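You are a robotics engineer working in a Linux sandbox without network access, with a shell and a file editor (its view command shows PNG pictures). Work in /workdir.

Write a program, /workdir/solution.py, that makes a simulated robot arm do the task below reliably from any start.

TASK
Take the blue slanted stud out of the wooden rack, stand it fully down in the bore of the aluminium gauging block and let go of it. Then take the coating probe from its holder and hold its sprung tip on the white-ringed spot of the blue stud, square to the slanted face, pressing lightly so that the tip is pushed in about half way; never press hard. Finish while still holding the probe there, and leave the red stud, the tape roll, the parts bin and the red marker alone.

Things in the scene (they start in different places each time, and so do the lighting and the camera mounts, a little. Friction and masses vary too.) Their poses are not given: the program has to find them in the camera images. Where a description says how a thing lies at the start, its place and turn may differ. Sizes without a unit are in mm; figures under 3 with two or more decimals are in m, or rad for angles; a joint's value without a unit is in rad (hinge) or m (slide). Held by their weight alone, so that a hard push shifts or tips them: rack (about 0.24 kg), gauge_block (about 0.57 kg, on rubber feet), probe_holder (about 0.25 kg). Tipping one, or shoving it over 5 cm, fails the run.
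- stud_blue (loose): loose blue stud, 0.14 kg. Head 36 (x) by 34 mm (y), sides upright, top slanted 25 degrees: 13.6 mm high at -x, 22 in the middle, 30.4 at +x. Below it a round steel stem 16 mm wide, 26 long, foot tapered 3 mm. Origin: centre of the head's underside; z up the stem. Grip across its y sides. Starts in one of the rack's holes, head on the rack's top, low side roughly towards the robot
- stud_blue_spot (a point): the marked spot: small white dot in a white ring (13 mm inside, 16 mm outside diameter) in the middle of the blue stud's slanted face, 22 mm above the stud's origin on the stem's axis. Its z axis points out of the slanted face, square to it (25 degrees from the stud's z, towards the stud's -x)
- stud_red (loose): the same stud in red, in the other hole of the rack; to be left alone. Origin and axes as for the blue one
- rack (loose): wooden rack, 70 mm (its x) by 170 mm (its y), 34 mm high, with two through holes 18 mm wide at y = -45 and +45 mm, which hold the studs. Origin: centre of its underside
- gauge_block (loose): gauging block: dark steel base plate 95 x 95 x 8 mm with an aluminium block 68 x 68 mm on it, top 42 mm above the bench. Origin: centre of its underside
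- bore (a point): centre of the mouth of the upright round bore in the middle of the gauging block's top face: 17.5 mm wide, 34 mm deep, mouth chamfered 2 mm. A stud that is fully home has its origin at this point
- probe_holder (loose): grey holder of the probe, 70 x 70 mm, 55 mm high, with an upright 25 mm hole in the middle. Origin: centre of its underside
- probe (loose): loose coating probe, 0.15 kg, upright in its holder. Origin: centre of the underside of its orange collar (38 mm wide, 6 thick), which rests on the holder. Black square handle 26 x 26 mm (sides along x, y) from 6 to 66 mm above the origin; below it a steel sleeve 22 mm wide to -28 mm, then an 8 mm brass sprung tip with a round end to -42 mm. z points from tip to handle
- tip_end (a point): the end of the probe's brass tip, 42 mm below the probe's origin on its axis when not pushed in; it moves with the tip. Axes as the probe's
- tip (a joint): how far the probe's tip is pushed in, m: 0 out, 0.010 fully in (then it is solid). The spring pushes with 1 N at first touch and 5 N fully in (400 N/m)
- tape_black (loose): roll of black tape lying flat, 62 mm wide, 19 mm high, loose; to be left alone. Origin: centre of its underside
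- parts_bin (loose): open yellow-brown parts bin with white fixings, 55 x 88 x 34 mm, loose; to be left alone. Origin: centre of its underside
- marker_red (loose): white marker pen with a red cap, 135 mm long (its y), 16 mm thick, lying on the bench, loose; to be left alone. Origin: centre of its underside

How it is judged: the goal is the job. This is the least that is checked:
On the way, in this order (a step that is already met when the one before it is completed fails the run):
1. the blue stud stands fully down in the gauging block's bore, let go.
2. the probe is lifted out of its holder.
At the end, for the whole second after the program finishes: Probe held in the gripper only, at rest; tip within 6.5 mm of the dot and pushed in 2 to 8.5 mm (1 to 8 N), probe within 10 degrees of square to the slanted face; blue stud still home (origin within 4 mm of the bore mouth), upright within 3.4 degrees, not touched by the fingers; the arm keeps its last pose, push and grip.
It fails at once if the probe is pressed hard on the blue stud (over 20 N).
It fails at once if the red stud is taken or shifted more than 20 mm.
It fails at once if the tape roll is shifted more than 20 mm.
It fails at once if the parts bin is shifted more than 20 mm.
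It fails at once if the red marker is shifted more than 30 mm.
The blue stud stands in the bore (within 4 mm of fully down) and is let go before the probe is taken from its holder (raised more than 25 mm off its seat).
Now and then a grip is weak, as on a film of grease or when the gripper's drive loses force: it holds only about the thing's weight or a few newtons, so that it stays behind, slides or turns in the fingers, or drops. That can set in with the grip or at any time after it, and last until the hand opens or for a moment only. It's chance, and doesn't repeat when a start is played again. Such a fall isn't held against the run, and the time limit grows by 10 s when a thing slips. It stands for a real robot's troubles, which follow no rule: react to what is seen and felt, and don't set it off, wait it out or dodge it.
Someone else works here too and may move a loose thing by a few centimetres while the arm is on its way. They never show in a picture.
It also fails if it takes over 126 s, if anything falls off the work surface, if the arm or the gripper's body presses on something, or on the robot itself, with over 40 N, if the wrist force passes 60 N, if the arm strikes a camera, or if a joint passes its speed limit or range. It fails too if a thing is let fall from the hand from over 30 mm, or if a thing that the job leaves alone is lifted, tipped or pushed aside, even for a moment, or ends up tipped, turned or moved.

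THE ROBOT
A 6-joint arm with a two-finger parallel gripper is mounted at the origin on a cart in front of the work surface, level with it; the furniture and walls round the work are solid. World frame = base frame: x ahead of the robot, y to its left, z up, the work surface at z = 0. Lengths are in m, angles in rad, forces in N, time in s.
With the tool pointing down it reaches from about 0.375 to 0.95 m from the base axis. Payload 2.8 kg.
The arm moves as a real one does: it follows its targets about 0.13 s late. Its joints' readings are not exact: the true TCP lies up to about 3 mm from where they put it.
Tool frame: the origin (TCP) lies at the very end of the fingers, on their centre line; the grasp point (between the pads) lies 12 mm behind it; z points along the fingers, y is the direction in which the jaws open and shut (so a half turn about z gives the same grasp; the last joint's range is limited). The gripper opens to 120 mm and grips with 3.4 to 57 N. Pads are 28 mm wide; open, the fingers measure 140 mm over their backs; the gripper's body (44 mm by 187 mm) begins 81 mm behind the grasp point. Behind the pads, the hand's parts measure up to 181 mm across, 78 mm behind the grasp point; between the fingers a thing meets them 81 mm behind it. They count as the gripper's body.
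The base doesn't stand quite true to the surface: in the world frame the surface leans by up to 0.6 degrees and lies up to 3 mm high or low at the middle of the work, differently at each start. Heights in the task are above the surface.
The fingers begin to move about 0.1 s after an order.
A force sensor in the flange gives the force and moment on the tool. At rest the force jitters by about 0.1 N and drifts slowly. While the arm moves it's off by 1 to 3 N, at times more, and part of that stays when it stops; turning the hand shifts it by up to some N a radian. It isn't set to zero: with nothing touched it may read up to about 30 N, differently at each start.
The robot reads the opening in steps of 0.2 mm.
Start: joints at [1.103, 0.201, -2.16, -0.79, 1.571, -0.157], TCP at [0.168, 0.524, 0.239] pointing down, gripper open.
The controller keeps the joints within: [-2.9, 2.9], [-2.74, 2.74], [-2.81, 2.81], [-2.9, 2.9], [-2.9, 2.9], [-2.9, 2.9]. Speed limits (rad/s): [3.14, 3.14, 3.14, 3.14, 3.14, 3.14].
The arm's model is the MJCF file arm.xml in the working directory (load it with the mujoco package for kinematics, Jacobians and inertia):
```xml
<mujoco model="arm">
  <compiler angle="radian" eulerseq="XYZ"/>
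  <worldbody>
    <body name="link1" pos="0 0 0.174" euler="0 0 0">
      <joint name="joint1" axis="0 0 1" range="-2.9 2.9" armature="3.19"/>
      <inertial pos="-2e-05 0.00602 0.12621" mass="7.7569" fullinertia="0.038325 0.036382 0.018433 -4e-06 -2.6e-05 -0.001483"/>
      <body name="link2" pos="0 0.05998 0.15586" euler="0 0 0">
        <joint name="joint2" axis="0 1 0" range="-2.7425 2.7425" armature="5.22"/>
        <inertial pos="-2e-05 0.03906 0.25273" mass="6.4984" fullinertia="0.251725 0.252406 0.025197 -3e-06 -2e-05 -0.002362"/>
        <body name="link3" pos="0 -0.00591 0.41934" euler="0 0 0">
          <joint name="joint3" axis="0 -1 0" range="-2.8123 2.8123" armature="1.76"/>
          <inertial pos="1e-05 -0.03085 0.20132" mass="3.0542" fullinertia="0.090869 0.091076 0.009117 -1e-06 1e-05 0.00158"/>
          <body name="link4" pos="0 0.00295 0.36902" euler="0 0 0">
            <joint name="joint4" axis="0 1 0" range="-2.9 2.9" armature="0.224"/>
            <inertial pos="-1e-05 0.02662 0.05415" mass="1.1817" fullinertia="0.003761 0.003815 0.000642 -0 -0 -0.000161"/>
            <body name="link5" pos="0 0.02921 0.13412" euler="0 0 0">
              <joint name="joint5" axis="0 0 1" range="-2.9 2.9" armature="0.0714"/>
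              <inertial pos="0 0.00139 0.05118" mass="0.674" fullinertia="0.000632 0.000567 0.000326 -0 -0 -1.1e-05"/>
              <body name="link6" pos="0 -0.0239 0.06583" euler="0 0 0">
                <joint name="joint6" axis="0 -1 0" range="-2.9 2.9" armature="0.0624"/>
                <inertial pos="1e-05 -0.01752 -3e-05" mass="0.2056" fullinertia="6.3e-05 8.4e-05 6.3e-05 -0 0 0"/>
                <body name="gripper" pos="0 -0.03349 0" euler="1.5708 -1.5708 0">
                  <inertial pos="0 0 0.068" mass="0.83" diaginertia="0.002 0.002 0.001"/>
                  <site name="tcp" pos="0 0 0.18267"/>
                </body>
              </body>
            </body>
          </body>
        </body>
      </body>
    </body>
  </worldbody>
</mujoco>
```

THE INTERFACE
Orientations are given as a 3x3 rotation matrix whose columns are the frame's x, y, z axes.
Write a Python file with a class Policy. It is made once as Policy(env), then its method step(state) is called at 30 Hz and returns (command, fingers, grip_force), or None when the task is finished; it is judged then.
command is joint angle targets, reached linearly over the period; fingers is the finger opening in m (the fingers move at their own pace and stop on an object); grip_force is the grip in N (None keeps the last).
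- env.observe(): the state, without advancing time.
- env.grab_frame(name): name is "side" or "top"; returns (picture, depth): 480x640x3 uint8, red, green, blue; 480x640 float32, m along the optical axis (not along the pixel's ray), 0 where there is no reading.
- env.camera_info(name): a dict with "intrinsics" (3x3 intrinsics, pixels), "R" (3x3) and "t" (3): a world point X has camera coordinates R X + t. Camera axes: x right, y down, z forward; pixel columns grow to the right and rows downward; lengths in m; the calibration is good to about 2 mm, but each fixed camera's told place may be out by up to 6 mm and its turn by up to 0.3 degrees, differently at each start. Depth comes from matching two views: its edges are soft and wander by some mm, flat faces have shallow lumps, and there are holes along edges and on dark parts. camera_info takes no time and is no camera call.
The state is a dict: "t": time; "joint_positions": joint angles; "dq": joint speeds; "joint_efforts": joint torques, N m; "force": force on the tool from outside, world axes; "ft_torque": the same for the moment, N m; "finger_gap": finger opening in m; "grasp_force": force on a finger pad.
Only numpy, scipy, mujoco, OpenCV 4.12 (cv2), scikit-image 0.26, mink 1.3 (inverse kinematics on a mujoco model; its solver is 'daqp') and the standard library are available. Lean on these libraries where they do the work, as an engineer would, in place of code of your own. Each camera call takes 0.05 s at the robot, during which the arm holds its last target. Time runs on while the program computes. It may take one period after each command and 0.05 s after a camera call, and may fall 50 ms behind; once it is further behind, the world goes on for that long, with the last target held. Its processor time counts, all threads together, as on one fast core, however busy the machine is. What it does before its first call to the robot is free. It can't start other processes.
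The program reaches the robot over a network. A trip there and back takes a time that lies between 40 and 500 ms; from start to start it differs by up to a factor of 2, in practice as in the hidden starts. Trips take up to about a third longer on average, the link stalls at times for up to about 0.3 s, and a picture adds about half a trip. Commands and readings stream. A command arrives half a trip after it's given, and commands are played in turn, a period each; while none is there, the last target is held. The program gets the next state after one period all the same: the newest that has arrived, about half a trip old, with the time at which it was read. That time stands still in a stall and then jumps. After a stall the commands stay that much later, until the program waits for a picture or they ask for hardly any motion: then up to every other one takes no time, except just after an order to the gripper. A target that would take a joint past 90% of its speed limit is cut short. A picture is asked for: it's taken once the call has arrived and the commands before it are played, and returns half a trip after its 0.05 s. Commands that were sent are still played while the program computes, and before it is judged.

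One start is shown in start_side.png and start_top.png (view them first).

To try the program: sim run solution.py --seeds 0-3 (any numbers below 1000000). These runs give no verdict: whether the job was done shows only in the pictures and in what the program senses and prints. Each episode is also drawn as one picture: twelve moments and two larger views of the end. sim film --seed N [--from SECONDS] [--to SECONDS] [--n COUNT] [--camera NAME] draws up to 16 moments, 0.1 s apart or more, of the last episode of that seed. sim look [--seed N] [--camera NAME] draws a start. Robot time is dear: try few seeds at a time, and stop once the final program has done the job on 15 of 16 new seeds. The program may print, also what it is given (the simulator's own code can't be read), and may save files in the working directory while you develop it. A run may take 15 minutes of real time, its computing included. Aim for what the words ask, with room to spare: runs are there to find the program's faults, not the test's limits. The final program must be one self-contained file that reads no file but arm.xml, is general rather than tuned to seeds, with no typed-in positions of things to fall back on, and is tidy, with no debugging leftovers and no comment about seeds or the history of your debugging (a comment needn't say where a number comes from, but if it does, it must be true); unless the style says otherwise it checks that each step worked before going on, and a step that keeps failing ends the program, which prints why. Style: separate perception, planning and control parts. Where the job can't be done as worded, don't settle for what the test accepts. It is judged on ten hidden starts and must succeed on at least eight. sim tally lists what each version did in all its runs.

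View /workdir/start_side.png

View /workdir/start_top.png

```bash
cd /workdir; ls -la; cat arm.xml; sim --help; sim run --help; nproc; which python python3; python3 -V
```

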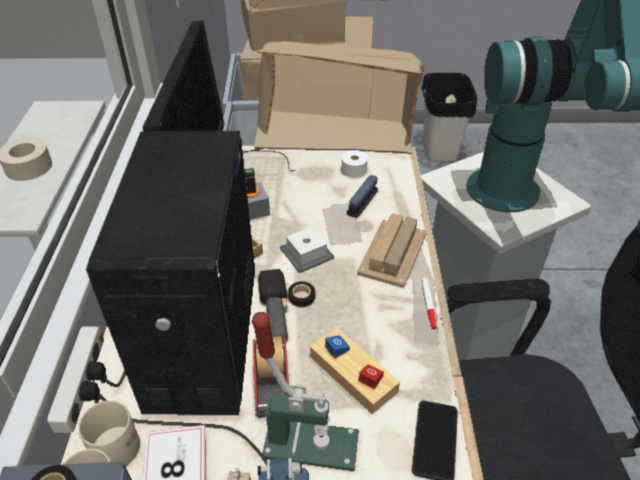

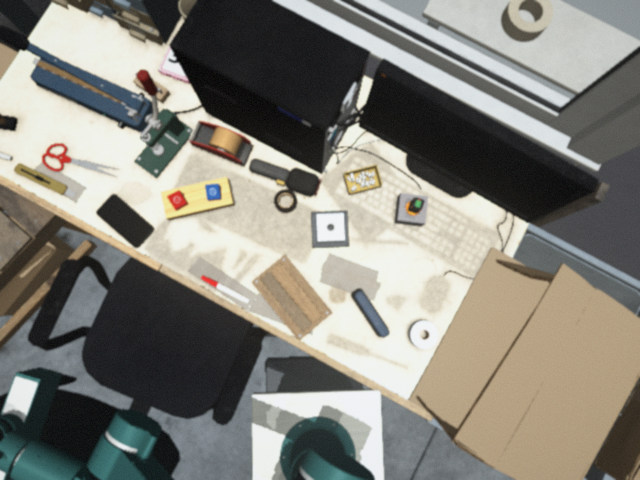

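```text
total 996
drwxr-xr-x  3 agent agent   4096 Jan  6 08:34 .
drwxr-xr-x 23 root  root    4096 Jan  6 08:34 ..
-rw-r--r--  1 agent agent   2091 Jan  1  1970 arm.xml
drwxr-xr-x  2 agent agent   4096 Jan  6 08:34 pics
-rw-r--r--  1 agent agent 478410 Jan  1  1970 start_side.png
-rw-r--r--  1 agent agent 520462 Jan  1  1970 start_top.png
<mujoco model="arm">
  <compiler angle="radian" eulerseq="XYZ"/>
  <worldbody>
    <body name="link1" pos="0 0 0.174" euler="0 0 0">
      <joint name="joint1" axis="0 0 1" range="-2.9 2.9" armature="3.19"/>
      <inertial pos="-2e-05 0.00602 0.12621" mass="7.7569" fullinertia="0.038325 0.036382 0.018433 -4e-06 -2.6e-05 -0.001483"/>
      <body name="link2" pos="0 0.05998 0.15586" euler="0 0 0">
        <joint name="joint2" axis="0 1 0" range="-2.7425 2.7425" armature="5.22"/>
        <inertial pos="-2e-05 0.03906 0.25273" mass="6.4984" fullinertia="0.251725 0.252406 0.025197 -3e-06 -2e-05 -0.002362"/>
        <body name="link3" pos="0 -0.00591 0.41934" euler="0 0 0">
          <joint name="joint3" axis="0 -1 0" range="-2.8123 2.8123" armature="1.76"/>
          <inertial pos="1e-05 -0.03085 0.20132" mass="3.0542" fullinertia="0.090869 0.091076 0.009117 -1e-06 1e-05 0.00158"/>
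          <body name="link4" pos="0 0.00295 0.36902" euler="0 0 0">
            <joint name="joint4" axis="0 1 0" range="-2.9 2.9" armature="0.224"/>
            <inertial pos="-1e-05 0.02662 0.05415" mass="1.1817" fullinertia="0.003761 0.003815 0.000642 -0 -0 -0.000161"/>
            <body name="link5" pos="0 0.02921 0.13412" euler="0 0 0">
              <joint name="joint5" axis="0 0 1" range="-2.9 2.9" armature="0.0714"/>
              <inertial pos="0 0.00139 0.05118" mass="0.674" fullinertia="0.000632 0.000567 0.000326 -0 -0 -1.1e-05"/>
              <body name="link6" pos="0 -0.0239 0.06583" euler="0 0 0">
                <joint name="joint6" axis="0 -1 0" range="-2.9 2.9" armature="0.0624"/>
                <inertial pos="1e-05 -0.01752 -3e-05" mass="0.2056" fullinertia="6.3e-05 8.4e-05 6.3e-05 -0 0 0"/>
                <body name="gripper" pos="0 -0.03349 0" euler="1.5708 -1.5708 0">
                  <inertial pos="0 0 0.068" mass="0.83" diaginertia="0.002 0.002 0.001"/>
                  <site name="tcp" pos="0 0 0.18267"/>
                </body>
              </body>
            </body>
          </body>
        </body>
      </body>
    </body>
  </worldbody>
</mujoco>usage: sim [-h] {run,look,film,tally} ...

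positional arguments:
  {run,look,film,tally}

options:
  -h, --help            show this help message and exit
usage: sim run [-h] [--seeds SEEDS] [--film] program

positional arguments:
  program

options:
  -h, --help     show this help message and exit
  --seeds SEEDS
  --film
4
/bin/python
/bin/python3
Python 3.13.15
```

```bash
cd /workdir; sim look --help; sim film --help; mkdir -p data; cat > grab.py <<'E'
import numpy as np, pickle, time, os
class Policy:
    def __init__(s, env):
        s.env=env; s.n=0
        d={}
        for c in ("top","side"):
            d[c]=[env.grab_frame(c) for _ in range(3)]
            d[c+"_info"]=env.camera_info(c)
        d['state']=env.observe()
        print(d['state'], d['top_info'], d['side_info'])
        k=len(os.listdir('/workdir/data'))
        pickle.dump(d,open(f'/workdir/data/s{k}.pkl','wb'))
    def step(s,st):
        return None
E
time sim run grab.py --seeds 0-0; ls data pics
```

```text
usage: sim look [-h] [--seed SEED] [--camera CAMERA]

options:
  -h, --help       show this help message and exit
  --seed SEED
  --camera CAMERA
usage: sim film [-h] [--seed SEED] [--from START] [--to STOP] [--n N]
                [--camera CAMERA]

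options:
  -h, --help       show this help message and exit
  --seed SEED
  --from START
  --to STOP
  --n N
  --camera CAMERA
seed 0: ran (4.0 s)
  peaks (forces smoothed over 0.04 s; joint_speed as a share of its limit): {'wrist_N': 0.13, 'joint_speed': 0.0}
  printed:
    {'t': 2.5417, 'joint_positions': array([ 1.10260599,  0.20556953, -2.16066937, -0.78566836,  1.57082403,
           -0.15739869]), 'dq': array([ 1.31325548e-04,  3.47372712e-06,  1.56918574e-04, -8.93409586e-05,
           -2.76122557e-04,  7.13101099e-04]), 'joint_efforts': array([-1.14992925e-01, -2.33639306e+01,  2.46790413e+01, -3.84979703e+00,
           -2.10703400e-02, -1.33503839e-02]), 'force': array([  4.5416797 ,   8.5887849 , -14.97855965]), 'ft_torque': array([ 0.23069998, -0.28837505, -0.09121189]), 'grasp_force': 0.0, 'finger_gap': 0.12013199999999999} {'intrinsics': array([[537.84466354,   0.        , 321.31645529],
           [  0.        , 537.84466354, 229.78426566],
           [  0.        ,   0.        ,   1.        ]]), 'R': array([[ 0.00262907, -0.99999057, -0.00345711],
           [-0.98942979, -0.00210003, -0.14499749],
           [ 0.14498886,  0.00380178, -0.98942598]]), 't': array([0.0085864 , 0.56790037, 1.29941729])} {'intrinsics': array([[599.11755168,   0.        , 305.78246402],
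           [  0.        , 599.11755168, 242.09928142],
           [  0.        ,   0.        ,   1.        ]]), 'R': array([[-0.88449309,  0.46651883, -0.00567037],
           [ 0.31481784,  0.58781873, -0.74522404],
           [-0.3443279 , -0.66093065, -0.66679005]]), 't': array([ 0.49078629, -0.10832105,  1.54338872])}
1 run
data:
s0.pkl

pics:

real	0m9.463s
user	0m0.030s
sys	0m0.000s
```

```bash
cd /workdir; sim run grab.py --seeds 1-7 | grep -E "^seed|'t': [0-9]" | cut -c1-60; ls data pics; cat > v.py <<'E'
import pickle,numpy as np,cv2
def ortho(d,c,x0=.3,x1=.9,y0=-.45,y1=.45,res=.001,z=0):
    i=d[c+'_info'];K,R,t=i['intrinsics'],i['R'],i['t']
    X,Y=np.meshgrid(np.arange(x1,x0,-res),np.arange(y1,y0,-res),indexing='ij')
    P=np.stack([X,Y,X*0+z],-1)@R.T+t
    uv=(P@K.T);uv=(uv[...,:2]/uv[...,2:]).astype('f4')
    im=np.mean([f[0] for f in d[c]],0).astype('u1')
    return cv2.remap(im,uv[...,0],uv[...,1],cv2.INTER_CUBIC)
if __name__=="__main__":
  T=[];S=[]
  for k in range(8):
    d=pickle.load(open(f'data/s{k}.pkl','rb'))
    T.append(cv2.resize(d['top'][0][0][100:340,130:490],None,fx=2,fy=2,interpolation=cv2.INTER_CUBIC));S.append(cv2.resize(d['side'][0][0][130:450,180:480],None,fx=1.6,fy=1.6,interpolation=cv2.INTER_CUBIC))
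    for c in('top','side'):
        i=d[c+'_info'];print(k,c,(-i['R'].T@i['t']).round(3),i['intrinsics'][0].round(1))
  cv2.imwrite('pics/T.png',np.vstack([np.hstack(T[i:i+2]) for i in range(0,8,2)])[...,::-1])
  cv2.imwrite('pics/S.png',np.vstack([np.hstack(S[i:i+4]) for i in range(0,8,4)])[...,::-1])
E
python v.py
```

View /workdir/pics/T.png

View /workdir/pics/S.png

```text
seed 1: ran (3.58 s)
    {'t': 2.1833, 'joint_positions': array([ 1.10266385,  0.
seed 2: ran (4.18 s)
    {'t': 2.725, 'joint_positions': array([ 1.10259159,  0.2
seed 3: ran (4.13 s)
    {'t': 2.675, 'joint_positions': array([ 1.10253064,  0.2
seed 4: ran (4.19 s)
    {'t': 2.7417, 'joint_positions': array([ 1.10264226,  0.
seed 5: ran (3.56 s)
    {'t': 2.15, 'joint_positions': array([ 1.10260692,  0.20
seed 6: ran (3.52 s)
    {'t': 2.1167, 'joint_positions': array([ 1.10265475,  0.
seed 7: ran (4.33 s)
    {'t': 2.8833, 'joint_positions': array([ 1.10257159,  0.
data:
s0.pkl
s1.pkl
s2.pkl
s3.pkl
s4.pkl
s5.pkl
s6.pkl
s7.pkl

pics:
0 top [0.373 0.005 1.368] [537.8   0.  321.3]
0 side [1.    0.855 0.951] [599.1   0.  305.8]
1 top [0.384 0.003 1.362] [537.8   0.  321.3]
1 side [1.025 0.866 0.962] [599.1   0.  305.8]
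2 top [ 0.357 -0.015  1.389] [537.8   0.  321.3]
2 side [1.02  0.853 0.968] [599.1   0.  305.8]
3 top [ 0.361 -0.01   1.38 ] [537.8   0.  321.3]
3 side [0.99  0.855 0.963] [599.1   0.  305.8]
4 top [0.383 0.002 1.361] [537.8   0.  321.3]
4 side [1.012 0.868 0.966] [599.1   0.  305.8]
5 top [ 0.367 -0.021  1.392] [537.8   0.  321.3]
5 side [1.009 0.853 0.969] [599.1   0.  305.8]
6 top [ 0.35  -0.012  1.387] [537.8   0.  321.3]
6 side [1.028 0.847 0.959] [599.1   0.  305.8]
7 top [ 0.368 -0.     1.358] [537.8   0.  321.3]
7 side [0.997 0.833 0.948] [599.1   0.  305.8]
```

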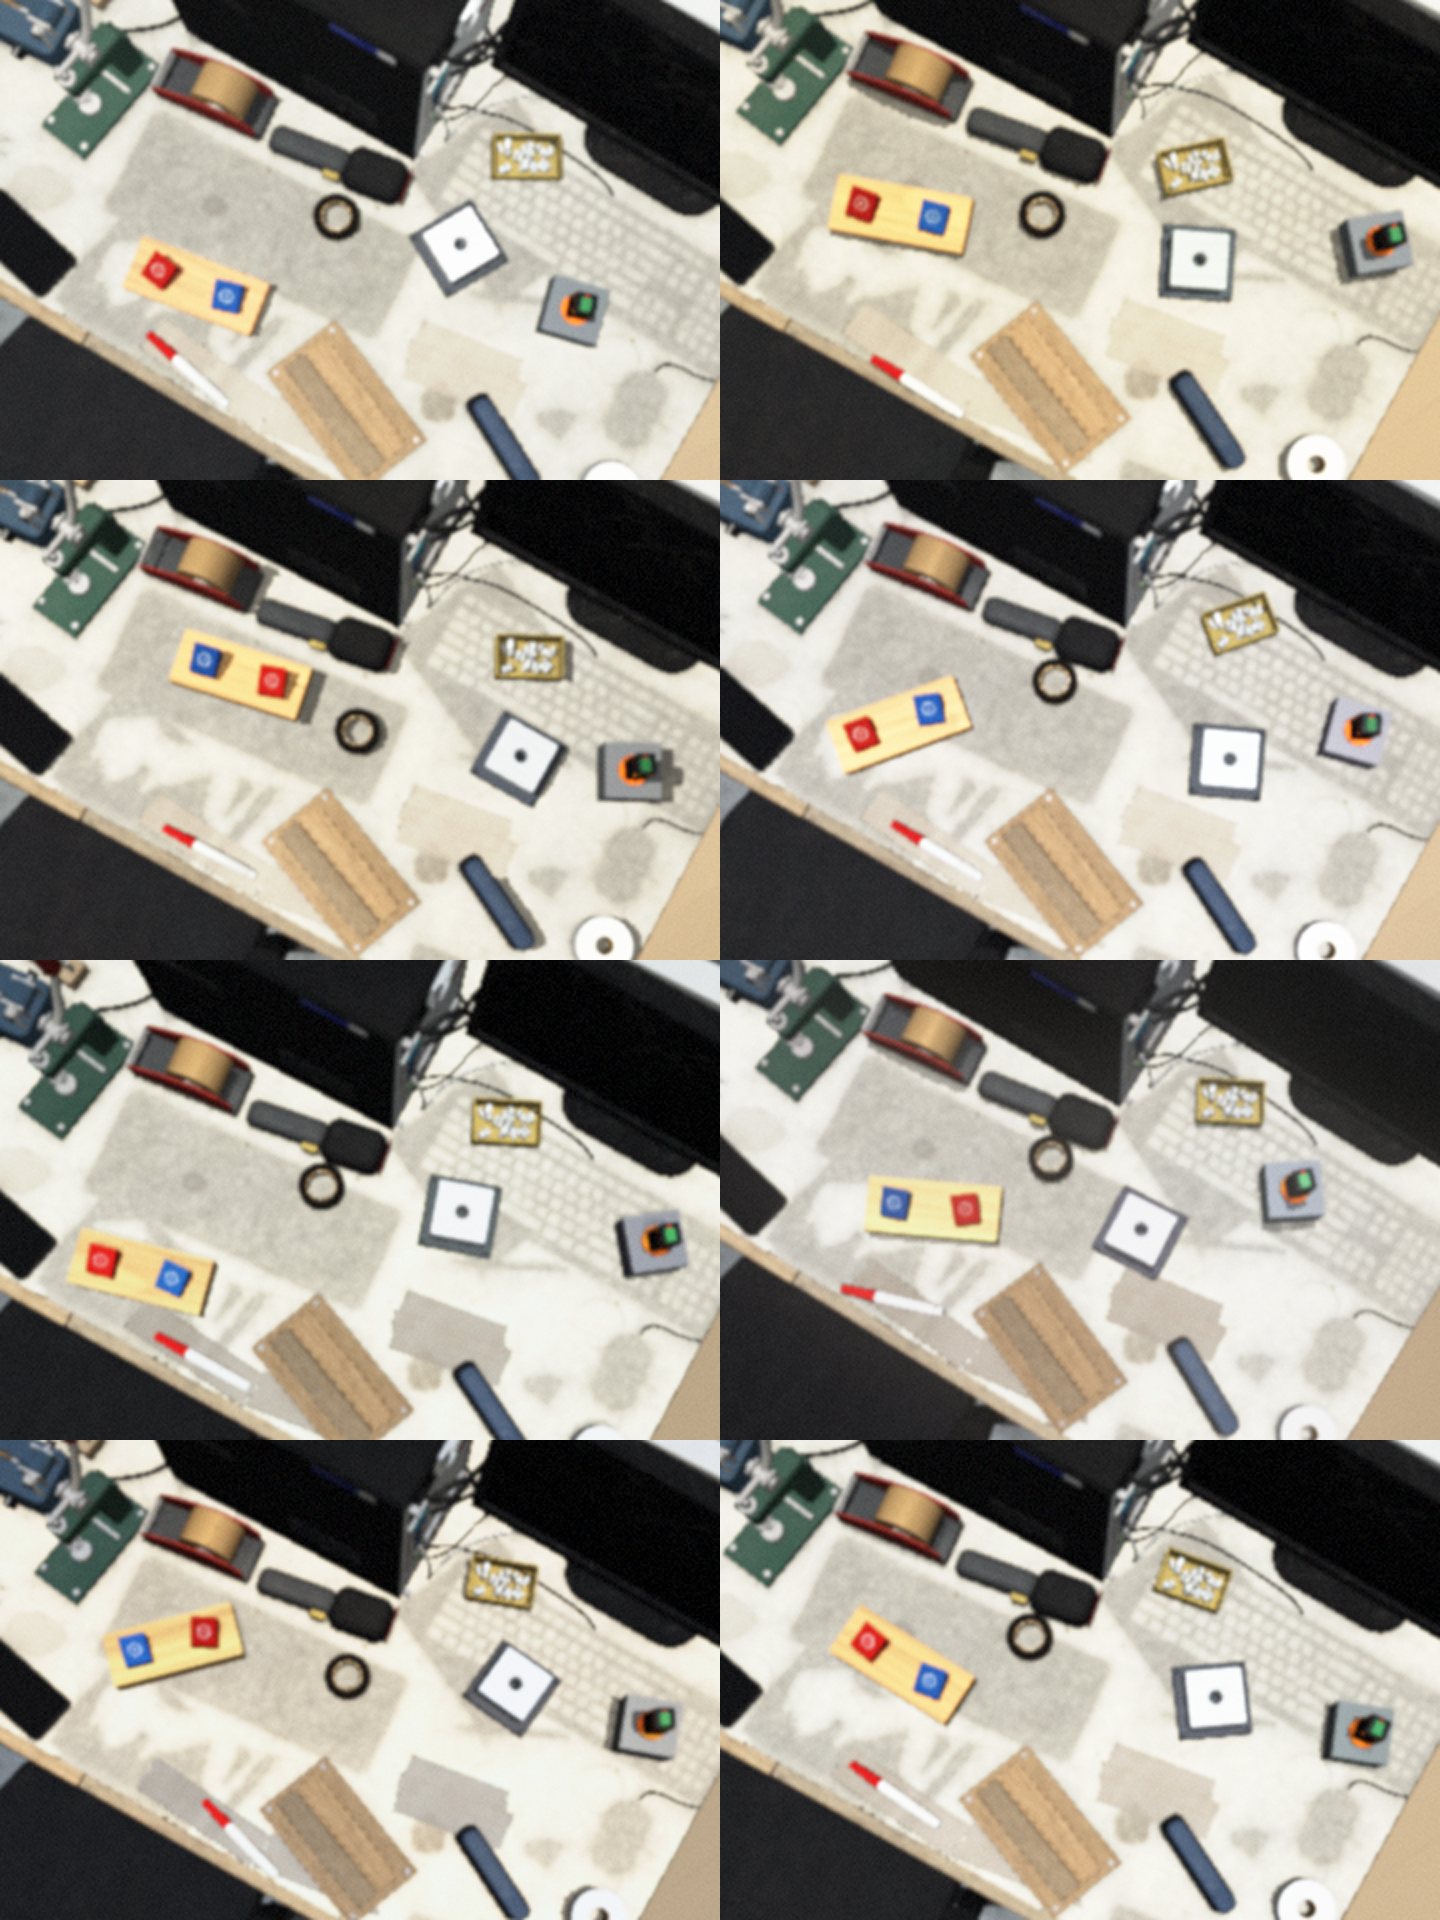

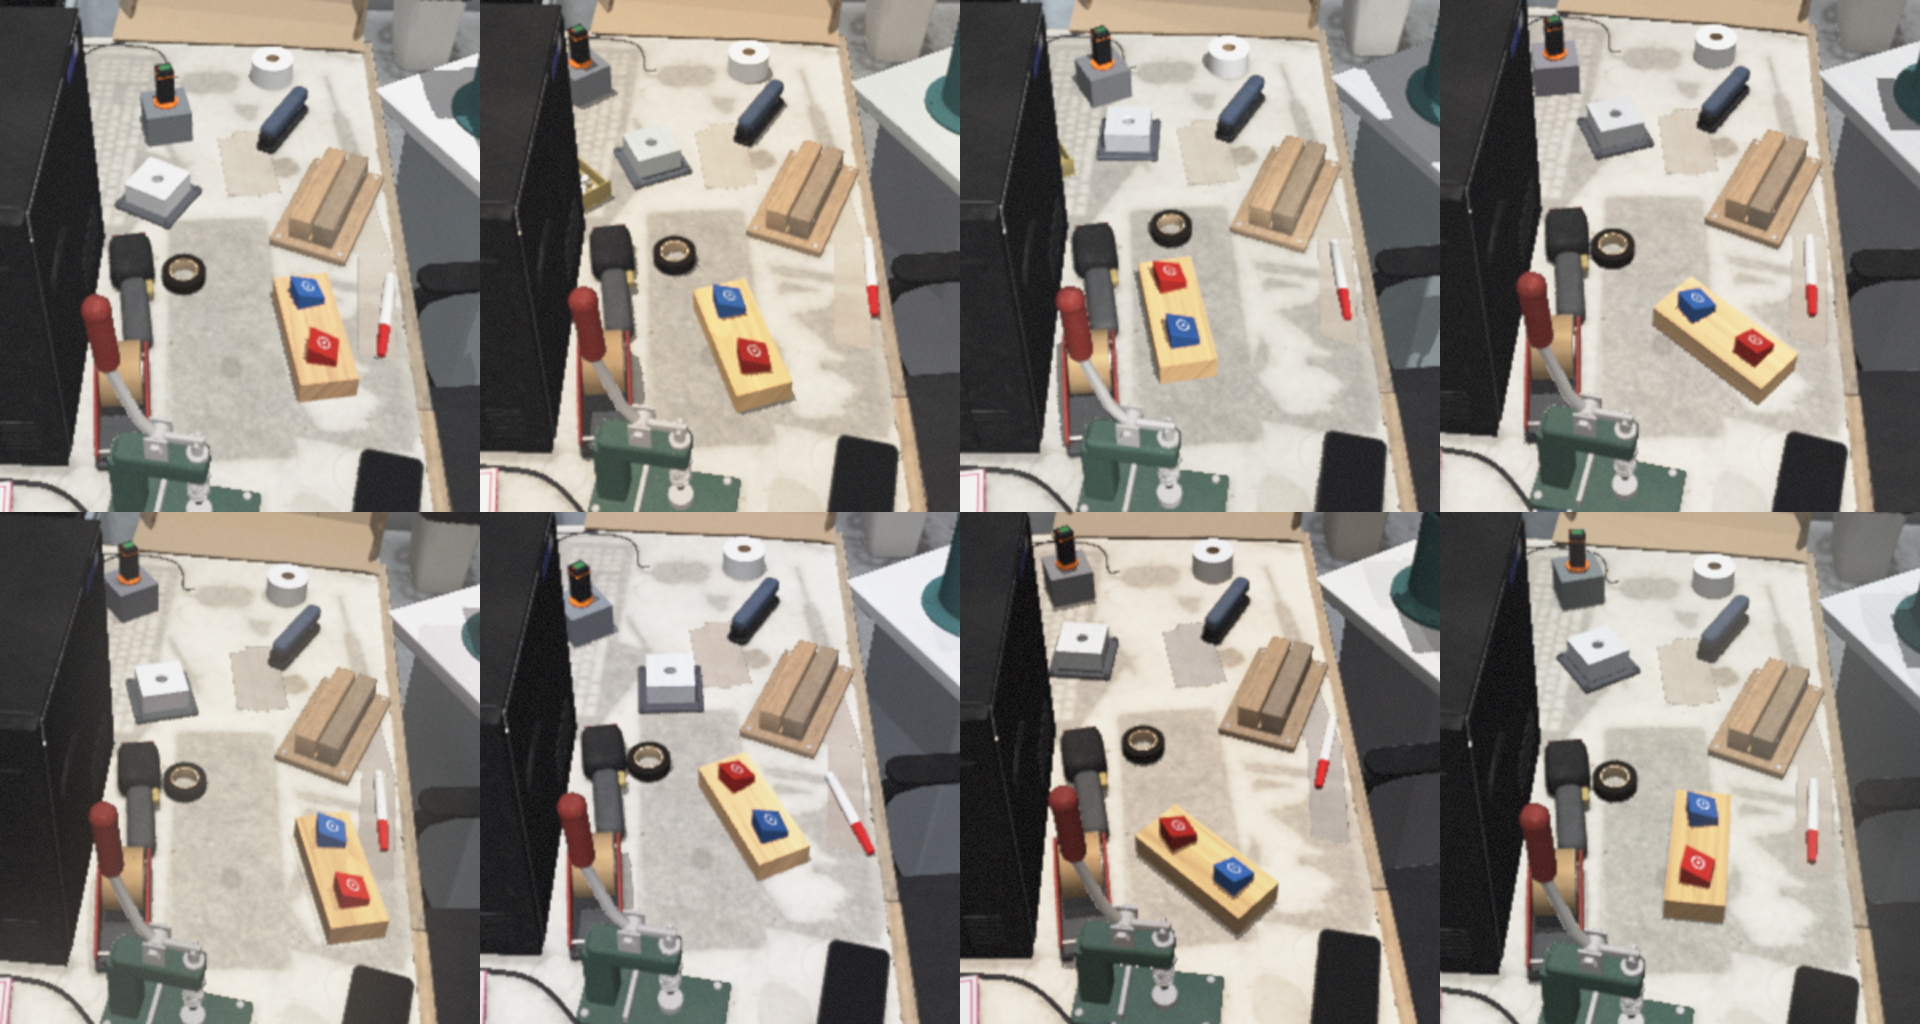

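```bash
cd /workdir; python -c "import matplotlib" ; cat > v2.py <<'E'
import pickle,numpy as np,cv2
from v import ortho
def cloud(d,c,j=None):
    i=d[c+'_info'];K,R,t=i['intrinsics'],i['R'],i['t']
    D=d[c][j or 0][1]
    v,u=np.mgrid[:480,:640]
    P=np.stack([(u-K[0,2])/K[0,0]*D,(v-K[1,2])/K[1,1]*D,D],-1)
    return (P-t)@R, D>0
if __name__=="__main__":
  d=pickle.load(open('data/s1.pkl','rb'))
  H=np.full((500,700),-1.)
  out=[]
  for c in('top','side'):
    P,ok=cloud(d,c)
    z=P[...,2]
    im=cv2.applyColorMap(np.clip((z+.01)/.13*255,0,255).astype('u1'),cv2.COLORMAP_TURBO);im[~ok]=0
    out.append(cv2.resize(im[100:340,130:490] if c=='top' else im[150:390,150:510],None,fx=3.5,fy=3.5,interpolation=cv2.INTER_NEAREST))
    p=P[ok]; r=((1.1-p[:,0])/.002).astype(int);cc=((.8-p[:,1])/.002).astype(int)
    m=(r>=0)&(r<500)&(cc>=0)&(cc<700)
    np.maximum.at(H,(r[m],cc[m]),p[m,2])
  cv2.imwrite('pics/D.png',np.vstack(out))
  H=cv2.dilate(H,np.ones((2,2)))
  im=cv2.applyColorMap(np.clip((H+.02)/.6*255,0,255).astype('u1'),cv2.COLORMAP_TURBO);im[H<-.1]=0
  im=cv2.resize(im,None,fx=2,fy=2,interpolation=cv2.INTER_NEAREST)
  for x in np.arange(.2,1.1,.1):
    for y in np.arange(-.5,.8,.1):
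        r,c=int((1.1-x)/.001),int((.8-y)/.001)
        cv2.circle(im,(c,r),2,(255,255,255));cv2.putText(im,f"{x:.1f},{y:.1f}",(c+3,r),0,.35,(255,255,255));cv2.putText(im,f"{H[r//2-3:r//2+4,c//2-3:c//2+4].max():.3f}",(c+3,r+12),0,.35,(255,255,255))
  cv2.imwrite('pics/H.png',im)
  for c in ('top','side'):
    a,b=d[c][0][1],d[c][1][1];m=(a>0)&(b>0)&(a<1.6);print(np.median(abs(a-b)[m]), np.std(d[c][0][0].astype(float)-d[c][1][0]))
E
python v2.py
```

View /workdir/pics/D.png

View /workdir/pics/H.png

```text
0.002961576 2.913179546677501
0.0029457808 2.2541536740735384
Traceback (most recent call last):
  File "<string>", line 1, in <module>
    import matplotlib
ModuleNotFoundError: No module named 'matplotlib'
```

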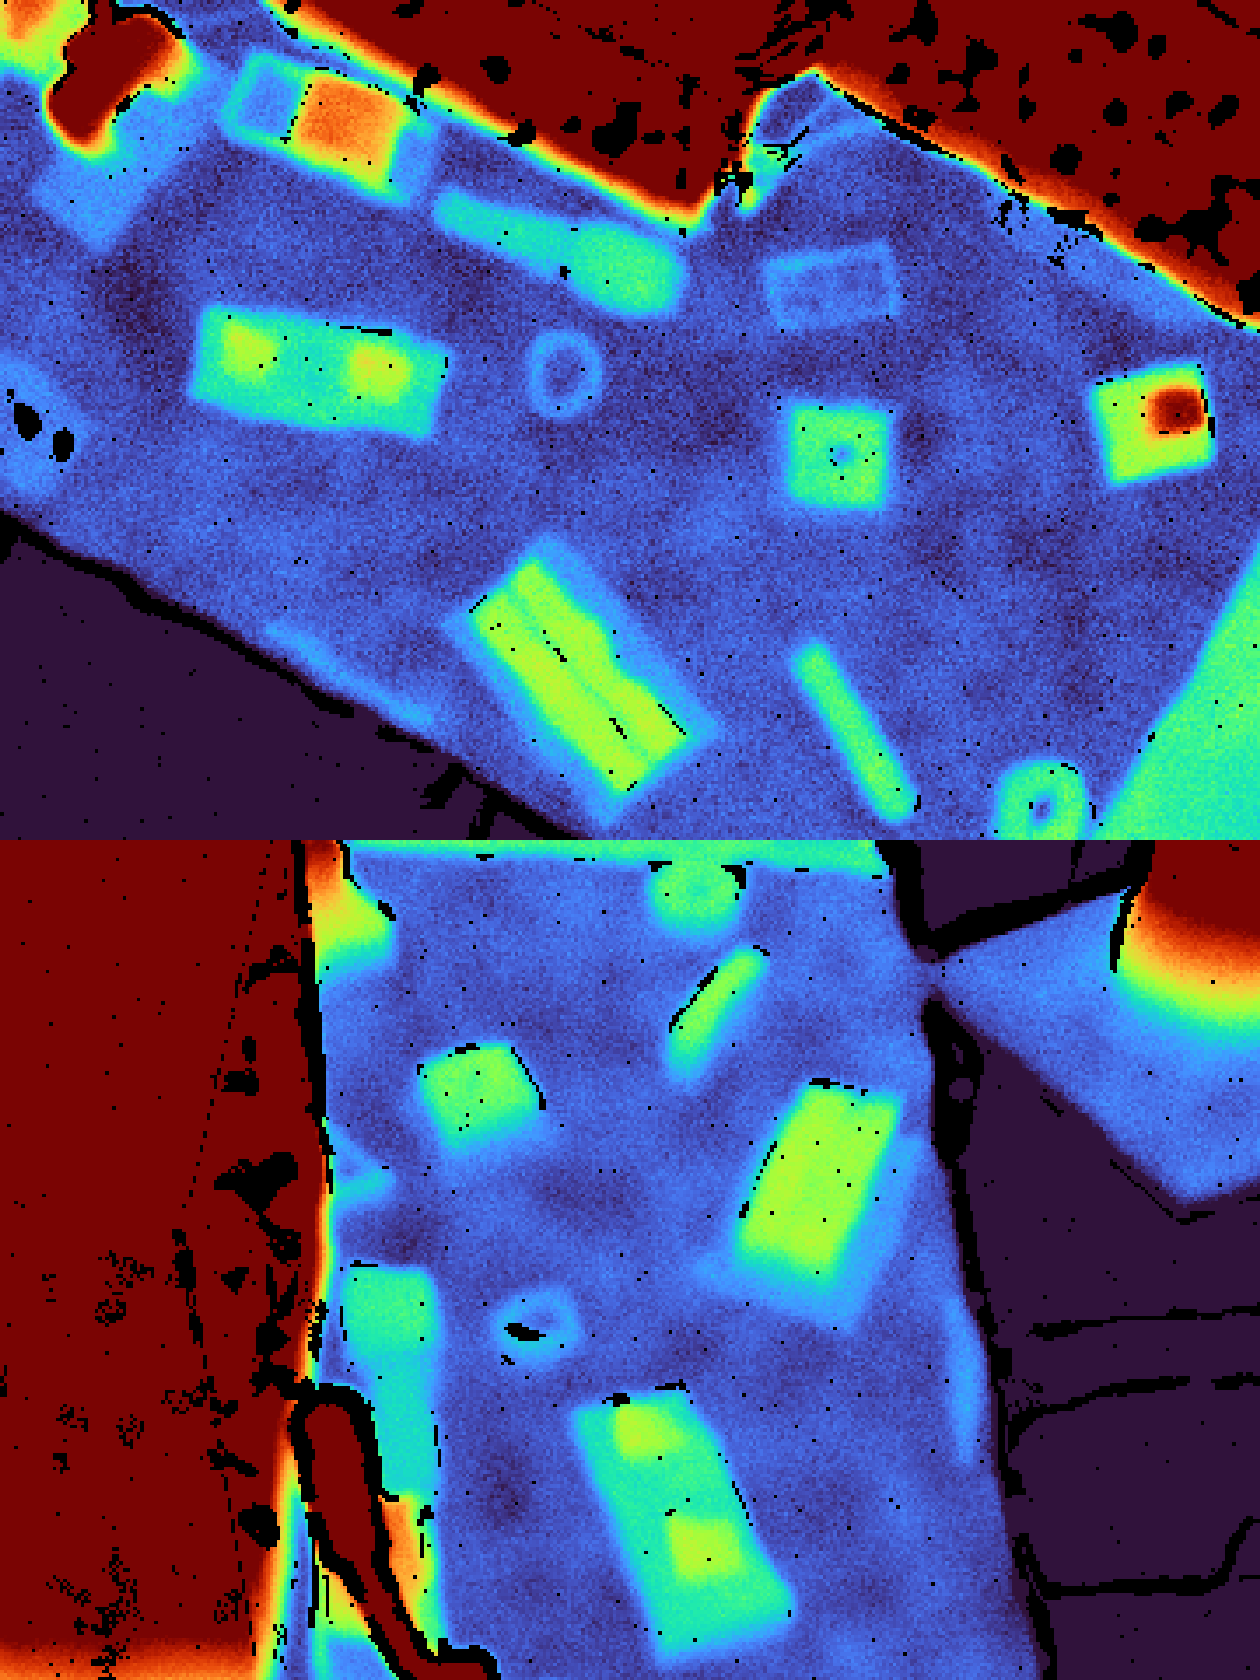

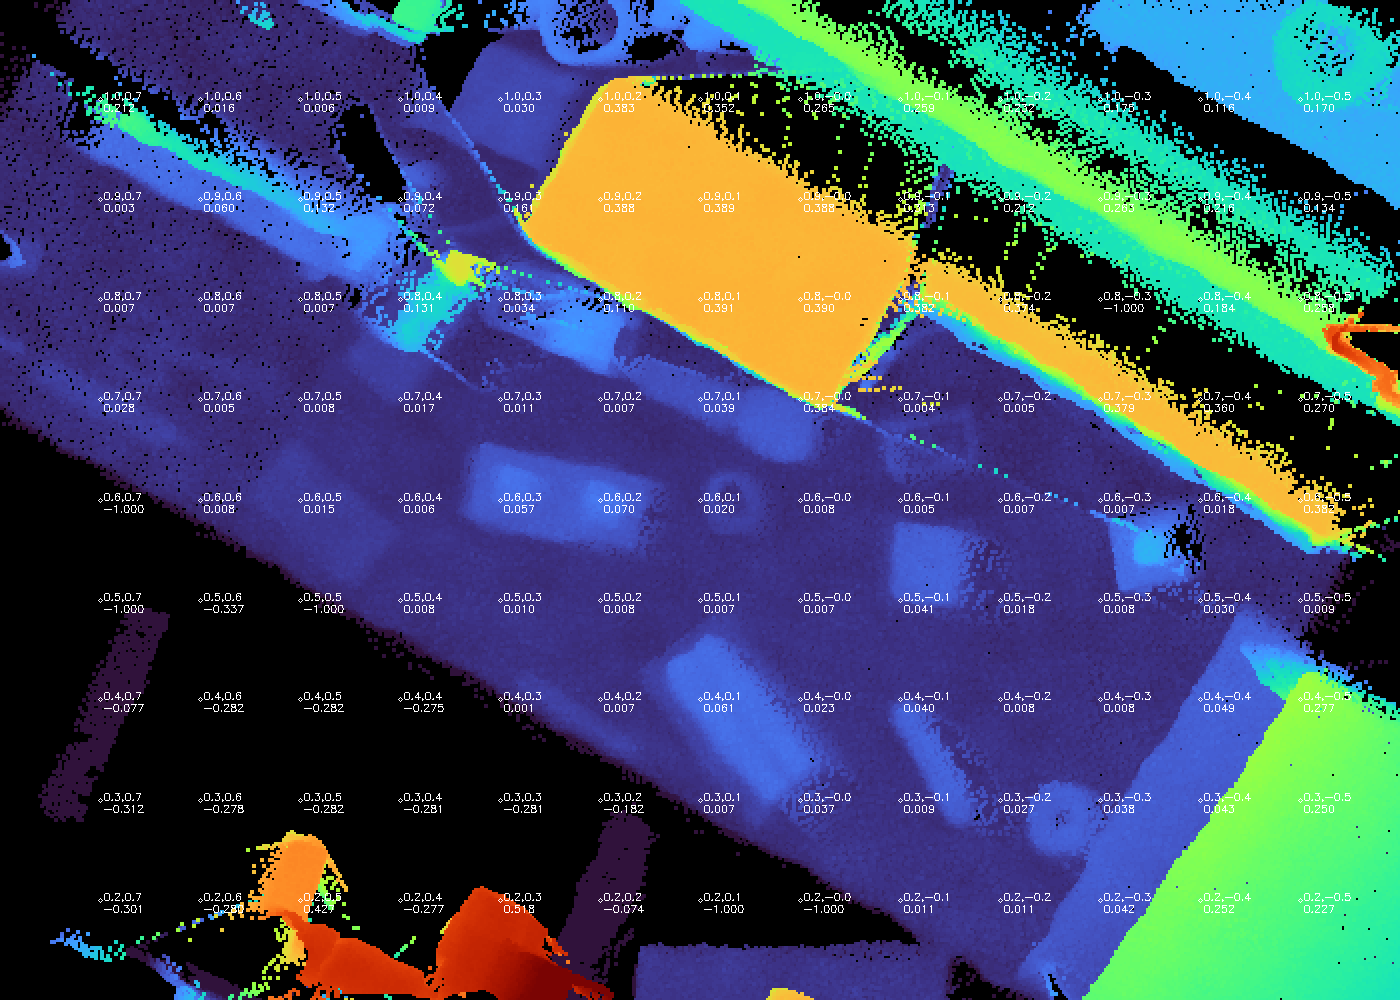

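```bash
cd /workdir; cat > kin.py <<'E'
import numpy as np, mujoco
from scipy.spatial.transform import Rotation as Rot
m=mujoco.MjModel.from_xml_path('/workdir/arm.xml');d=mujoco.MjData(m)
def fk(q):
    d.qpos[:]=q;mujoco.mj_kinematics(m,d);return d.site_xpos[0].copy(),d.site_xmat[0].reshape(3,3).copy()
def ik(p,R,q):
    q=np.array(q,float);J=np.zeros((6,6))
    for _ in range(100):
        p0,R0=fk(q);mujoco.mj_comPos(m,d);mujoco.mj_jacSite(m,d,J[:3],J[3:],0)
        e=np.r_[p-p0,Rot.from_matrix(R@R0.T).as_rotvec()]
        if abs(e).max()<1e-6:break
        s=np.linalg.solve(J.T@J+1e-6*np.eye(6),J.T@e);q+=s*min(1,.3/abs(s).max())
    return q
def down(yaw,tilt=0,tdir=0):
    c,s=np.cos(yaw),np.sin(yaw)
    return Rot.from_rotvec(tilt*np.array([-np.sin(tdir),np.cos(tdir),0])).as_matrix()@np.array([[-c,-s,0],[-s,c,0],[0,0,-1]])
q0=np.array([1.103, 0.201, -2.16, -0.79, 1.571, -0.157])
if __name__=="__main__":
    print(fk(q0))
    for p in([.55,.25,.1],[.55,-.12,.1],[.55,-.33,.15]):
      for y in (0,np.pi):
        q=ik(np.array(p),down(y),q0);print(q.round(2)); 
      print(d.xpos.round(3))
E
python kin.py
cat > pose.py <<'E'
import sys;sys.path.insert(0,'/workdir')
from kin import *
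import pickle
class Policy:
    def __init__(s,env):
        s.env=env;s.g=s.run();s.log=[]
    def step(s,st):
        s.st=st
        r=next(s.g,None)
        if r: s.log.append((st,r))
        return r
    def run(s):
        q=s.st['joint_positions'].copy();out=[]
        def shot():
            dd={'state':s.env.observe()}
            for c in('top','side'):
                dd[c]=[s.env.grab_frame(c)];dd[c+'_info']=s.env.camera_info(c)
            out.append(dd)
        shot()
        for p,R,g in [([.48,.25,.2],down(0),.06),([.5,.22,.10],down(0),.06),([.5,.22,.10],down(1.),0),([.5,.15,.10],down(0,.8,0),0),([.5,.15,.10],down(0,.7,1.57),.06),([.53,-.12,.15],down(0),.04),([.55,-.33,.16],down(0),.06)]:
            q1=ik(np.array(p),R,q);n=int(30*max(1.5,abs(q1-q).max()*1.8))
            for i in range(1,n+1):
                u=i/n;yield q+(q1-q)*(10*u**3-15*u**4+6*u**5),g,20
            q=q1
            for i in range(30):yield q,g,20
            shot()
        pickle.dump((out,s.log),open('/workdir/pose.pkl','wb'))
E
```

```text
(array([0.16797574, 0.52383668, 0.23846943]), array([[ 3.05820402e-01,  9.52089179e-01, -2.77129029e-04],
       [ 9.52089204e-01, -3.05820436e-01, -8.88276370e-05],
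       [-1.69323553e-04, -2.36686253e-04, -9.99999958e-01]]))
[ 0.28  0.61 -2.09 -1.13  1.57 -2.86]
[ 0.28  0.61 -2.09 -1.13  1.57  0.28]
[[ 0.     0.     0.   ]
 [ 0.     0.     0.174]
 [-0.017  0.058  0.33 ]
 [ 0.215  0.119  0.674]
 [ 0.366  0.166  0.34 ]
 [ 0.487  0.232  0.34 ]
 [ 0.55   0.25   0.316]
 [ 0.55   0.25   0.283]]
[-0.37  0.56 -2.21 -1.2   1.57 -3.51]
[-0.37  0.56 -2.21 -1.2   1.57 -0.37]
[[ 0.     0.     0.   ]
 [ 0.     0.     0.174]
 [ 0.022  0.056  0.33 ]
 [ 0.228 -0.03   0.684]
 [ 0.353 -0.075  0.34 ]
 [ 0.489 -0.096  0.34 ]
 [ 0.55  -0.12   0.316]
 [ 0.55  -0.12   0.283]]
[-0.68  0.55 -1.96 -0.94  1.57 -3.82]
[-0.68  0.55 -1.96 -0.94  1.57 -0.68]
[[ 0.     0.     0.   ]
 [ 0.     0.     0.174]
 [ 0.037  0.047  0.33 ]
 [ 0.204 -0.094  0.688]
 [ 0.376 -0.228  0.39 ]
 [ 0.499 -0.289  0.39 ]
 [ 0.55  -0.33   0.366]
 [ 0.55  -0.33   0.333]]
```

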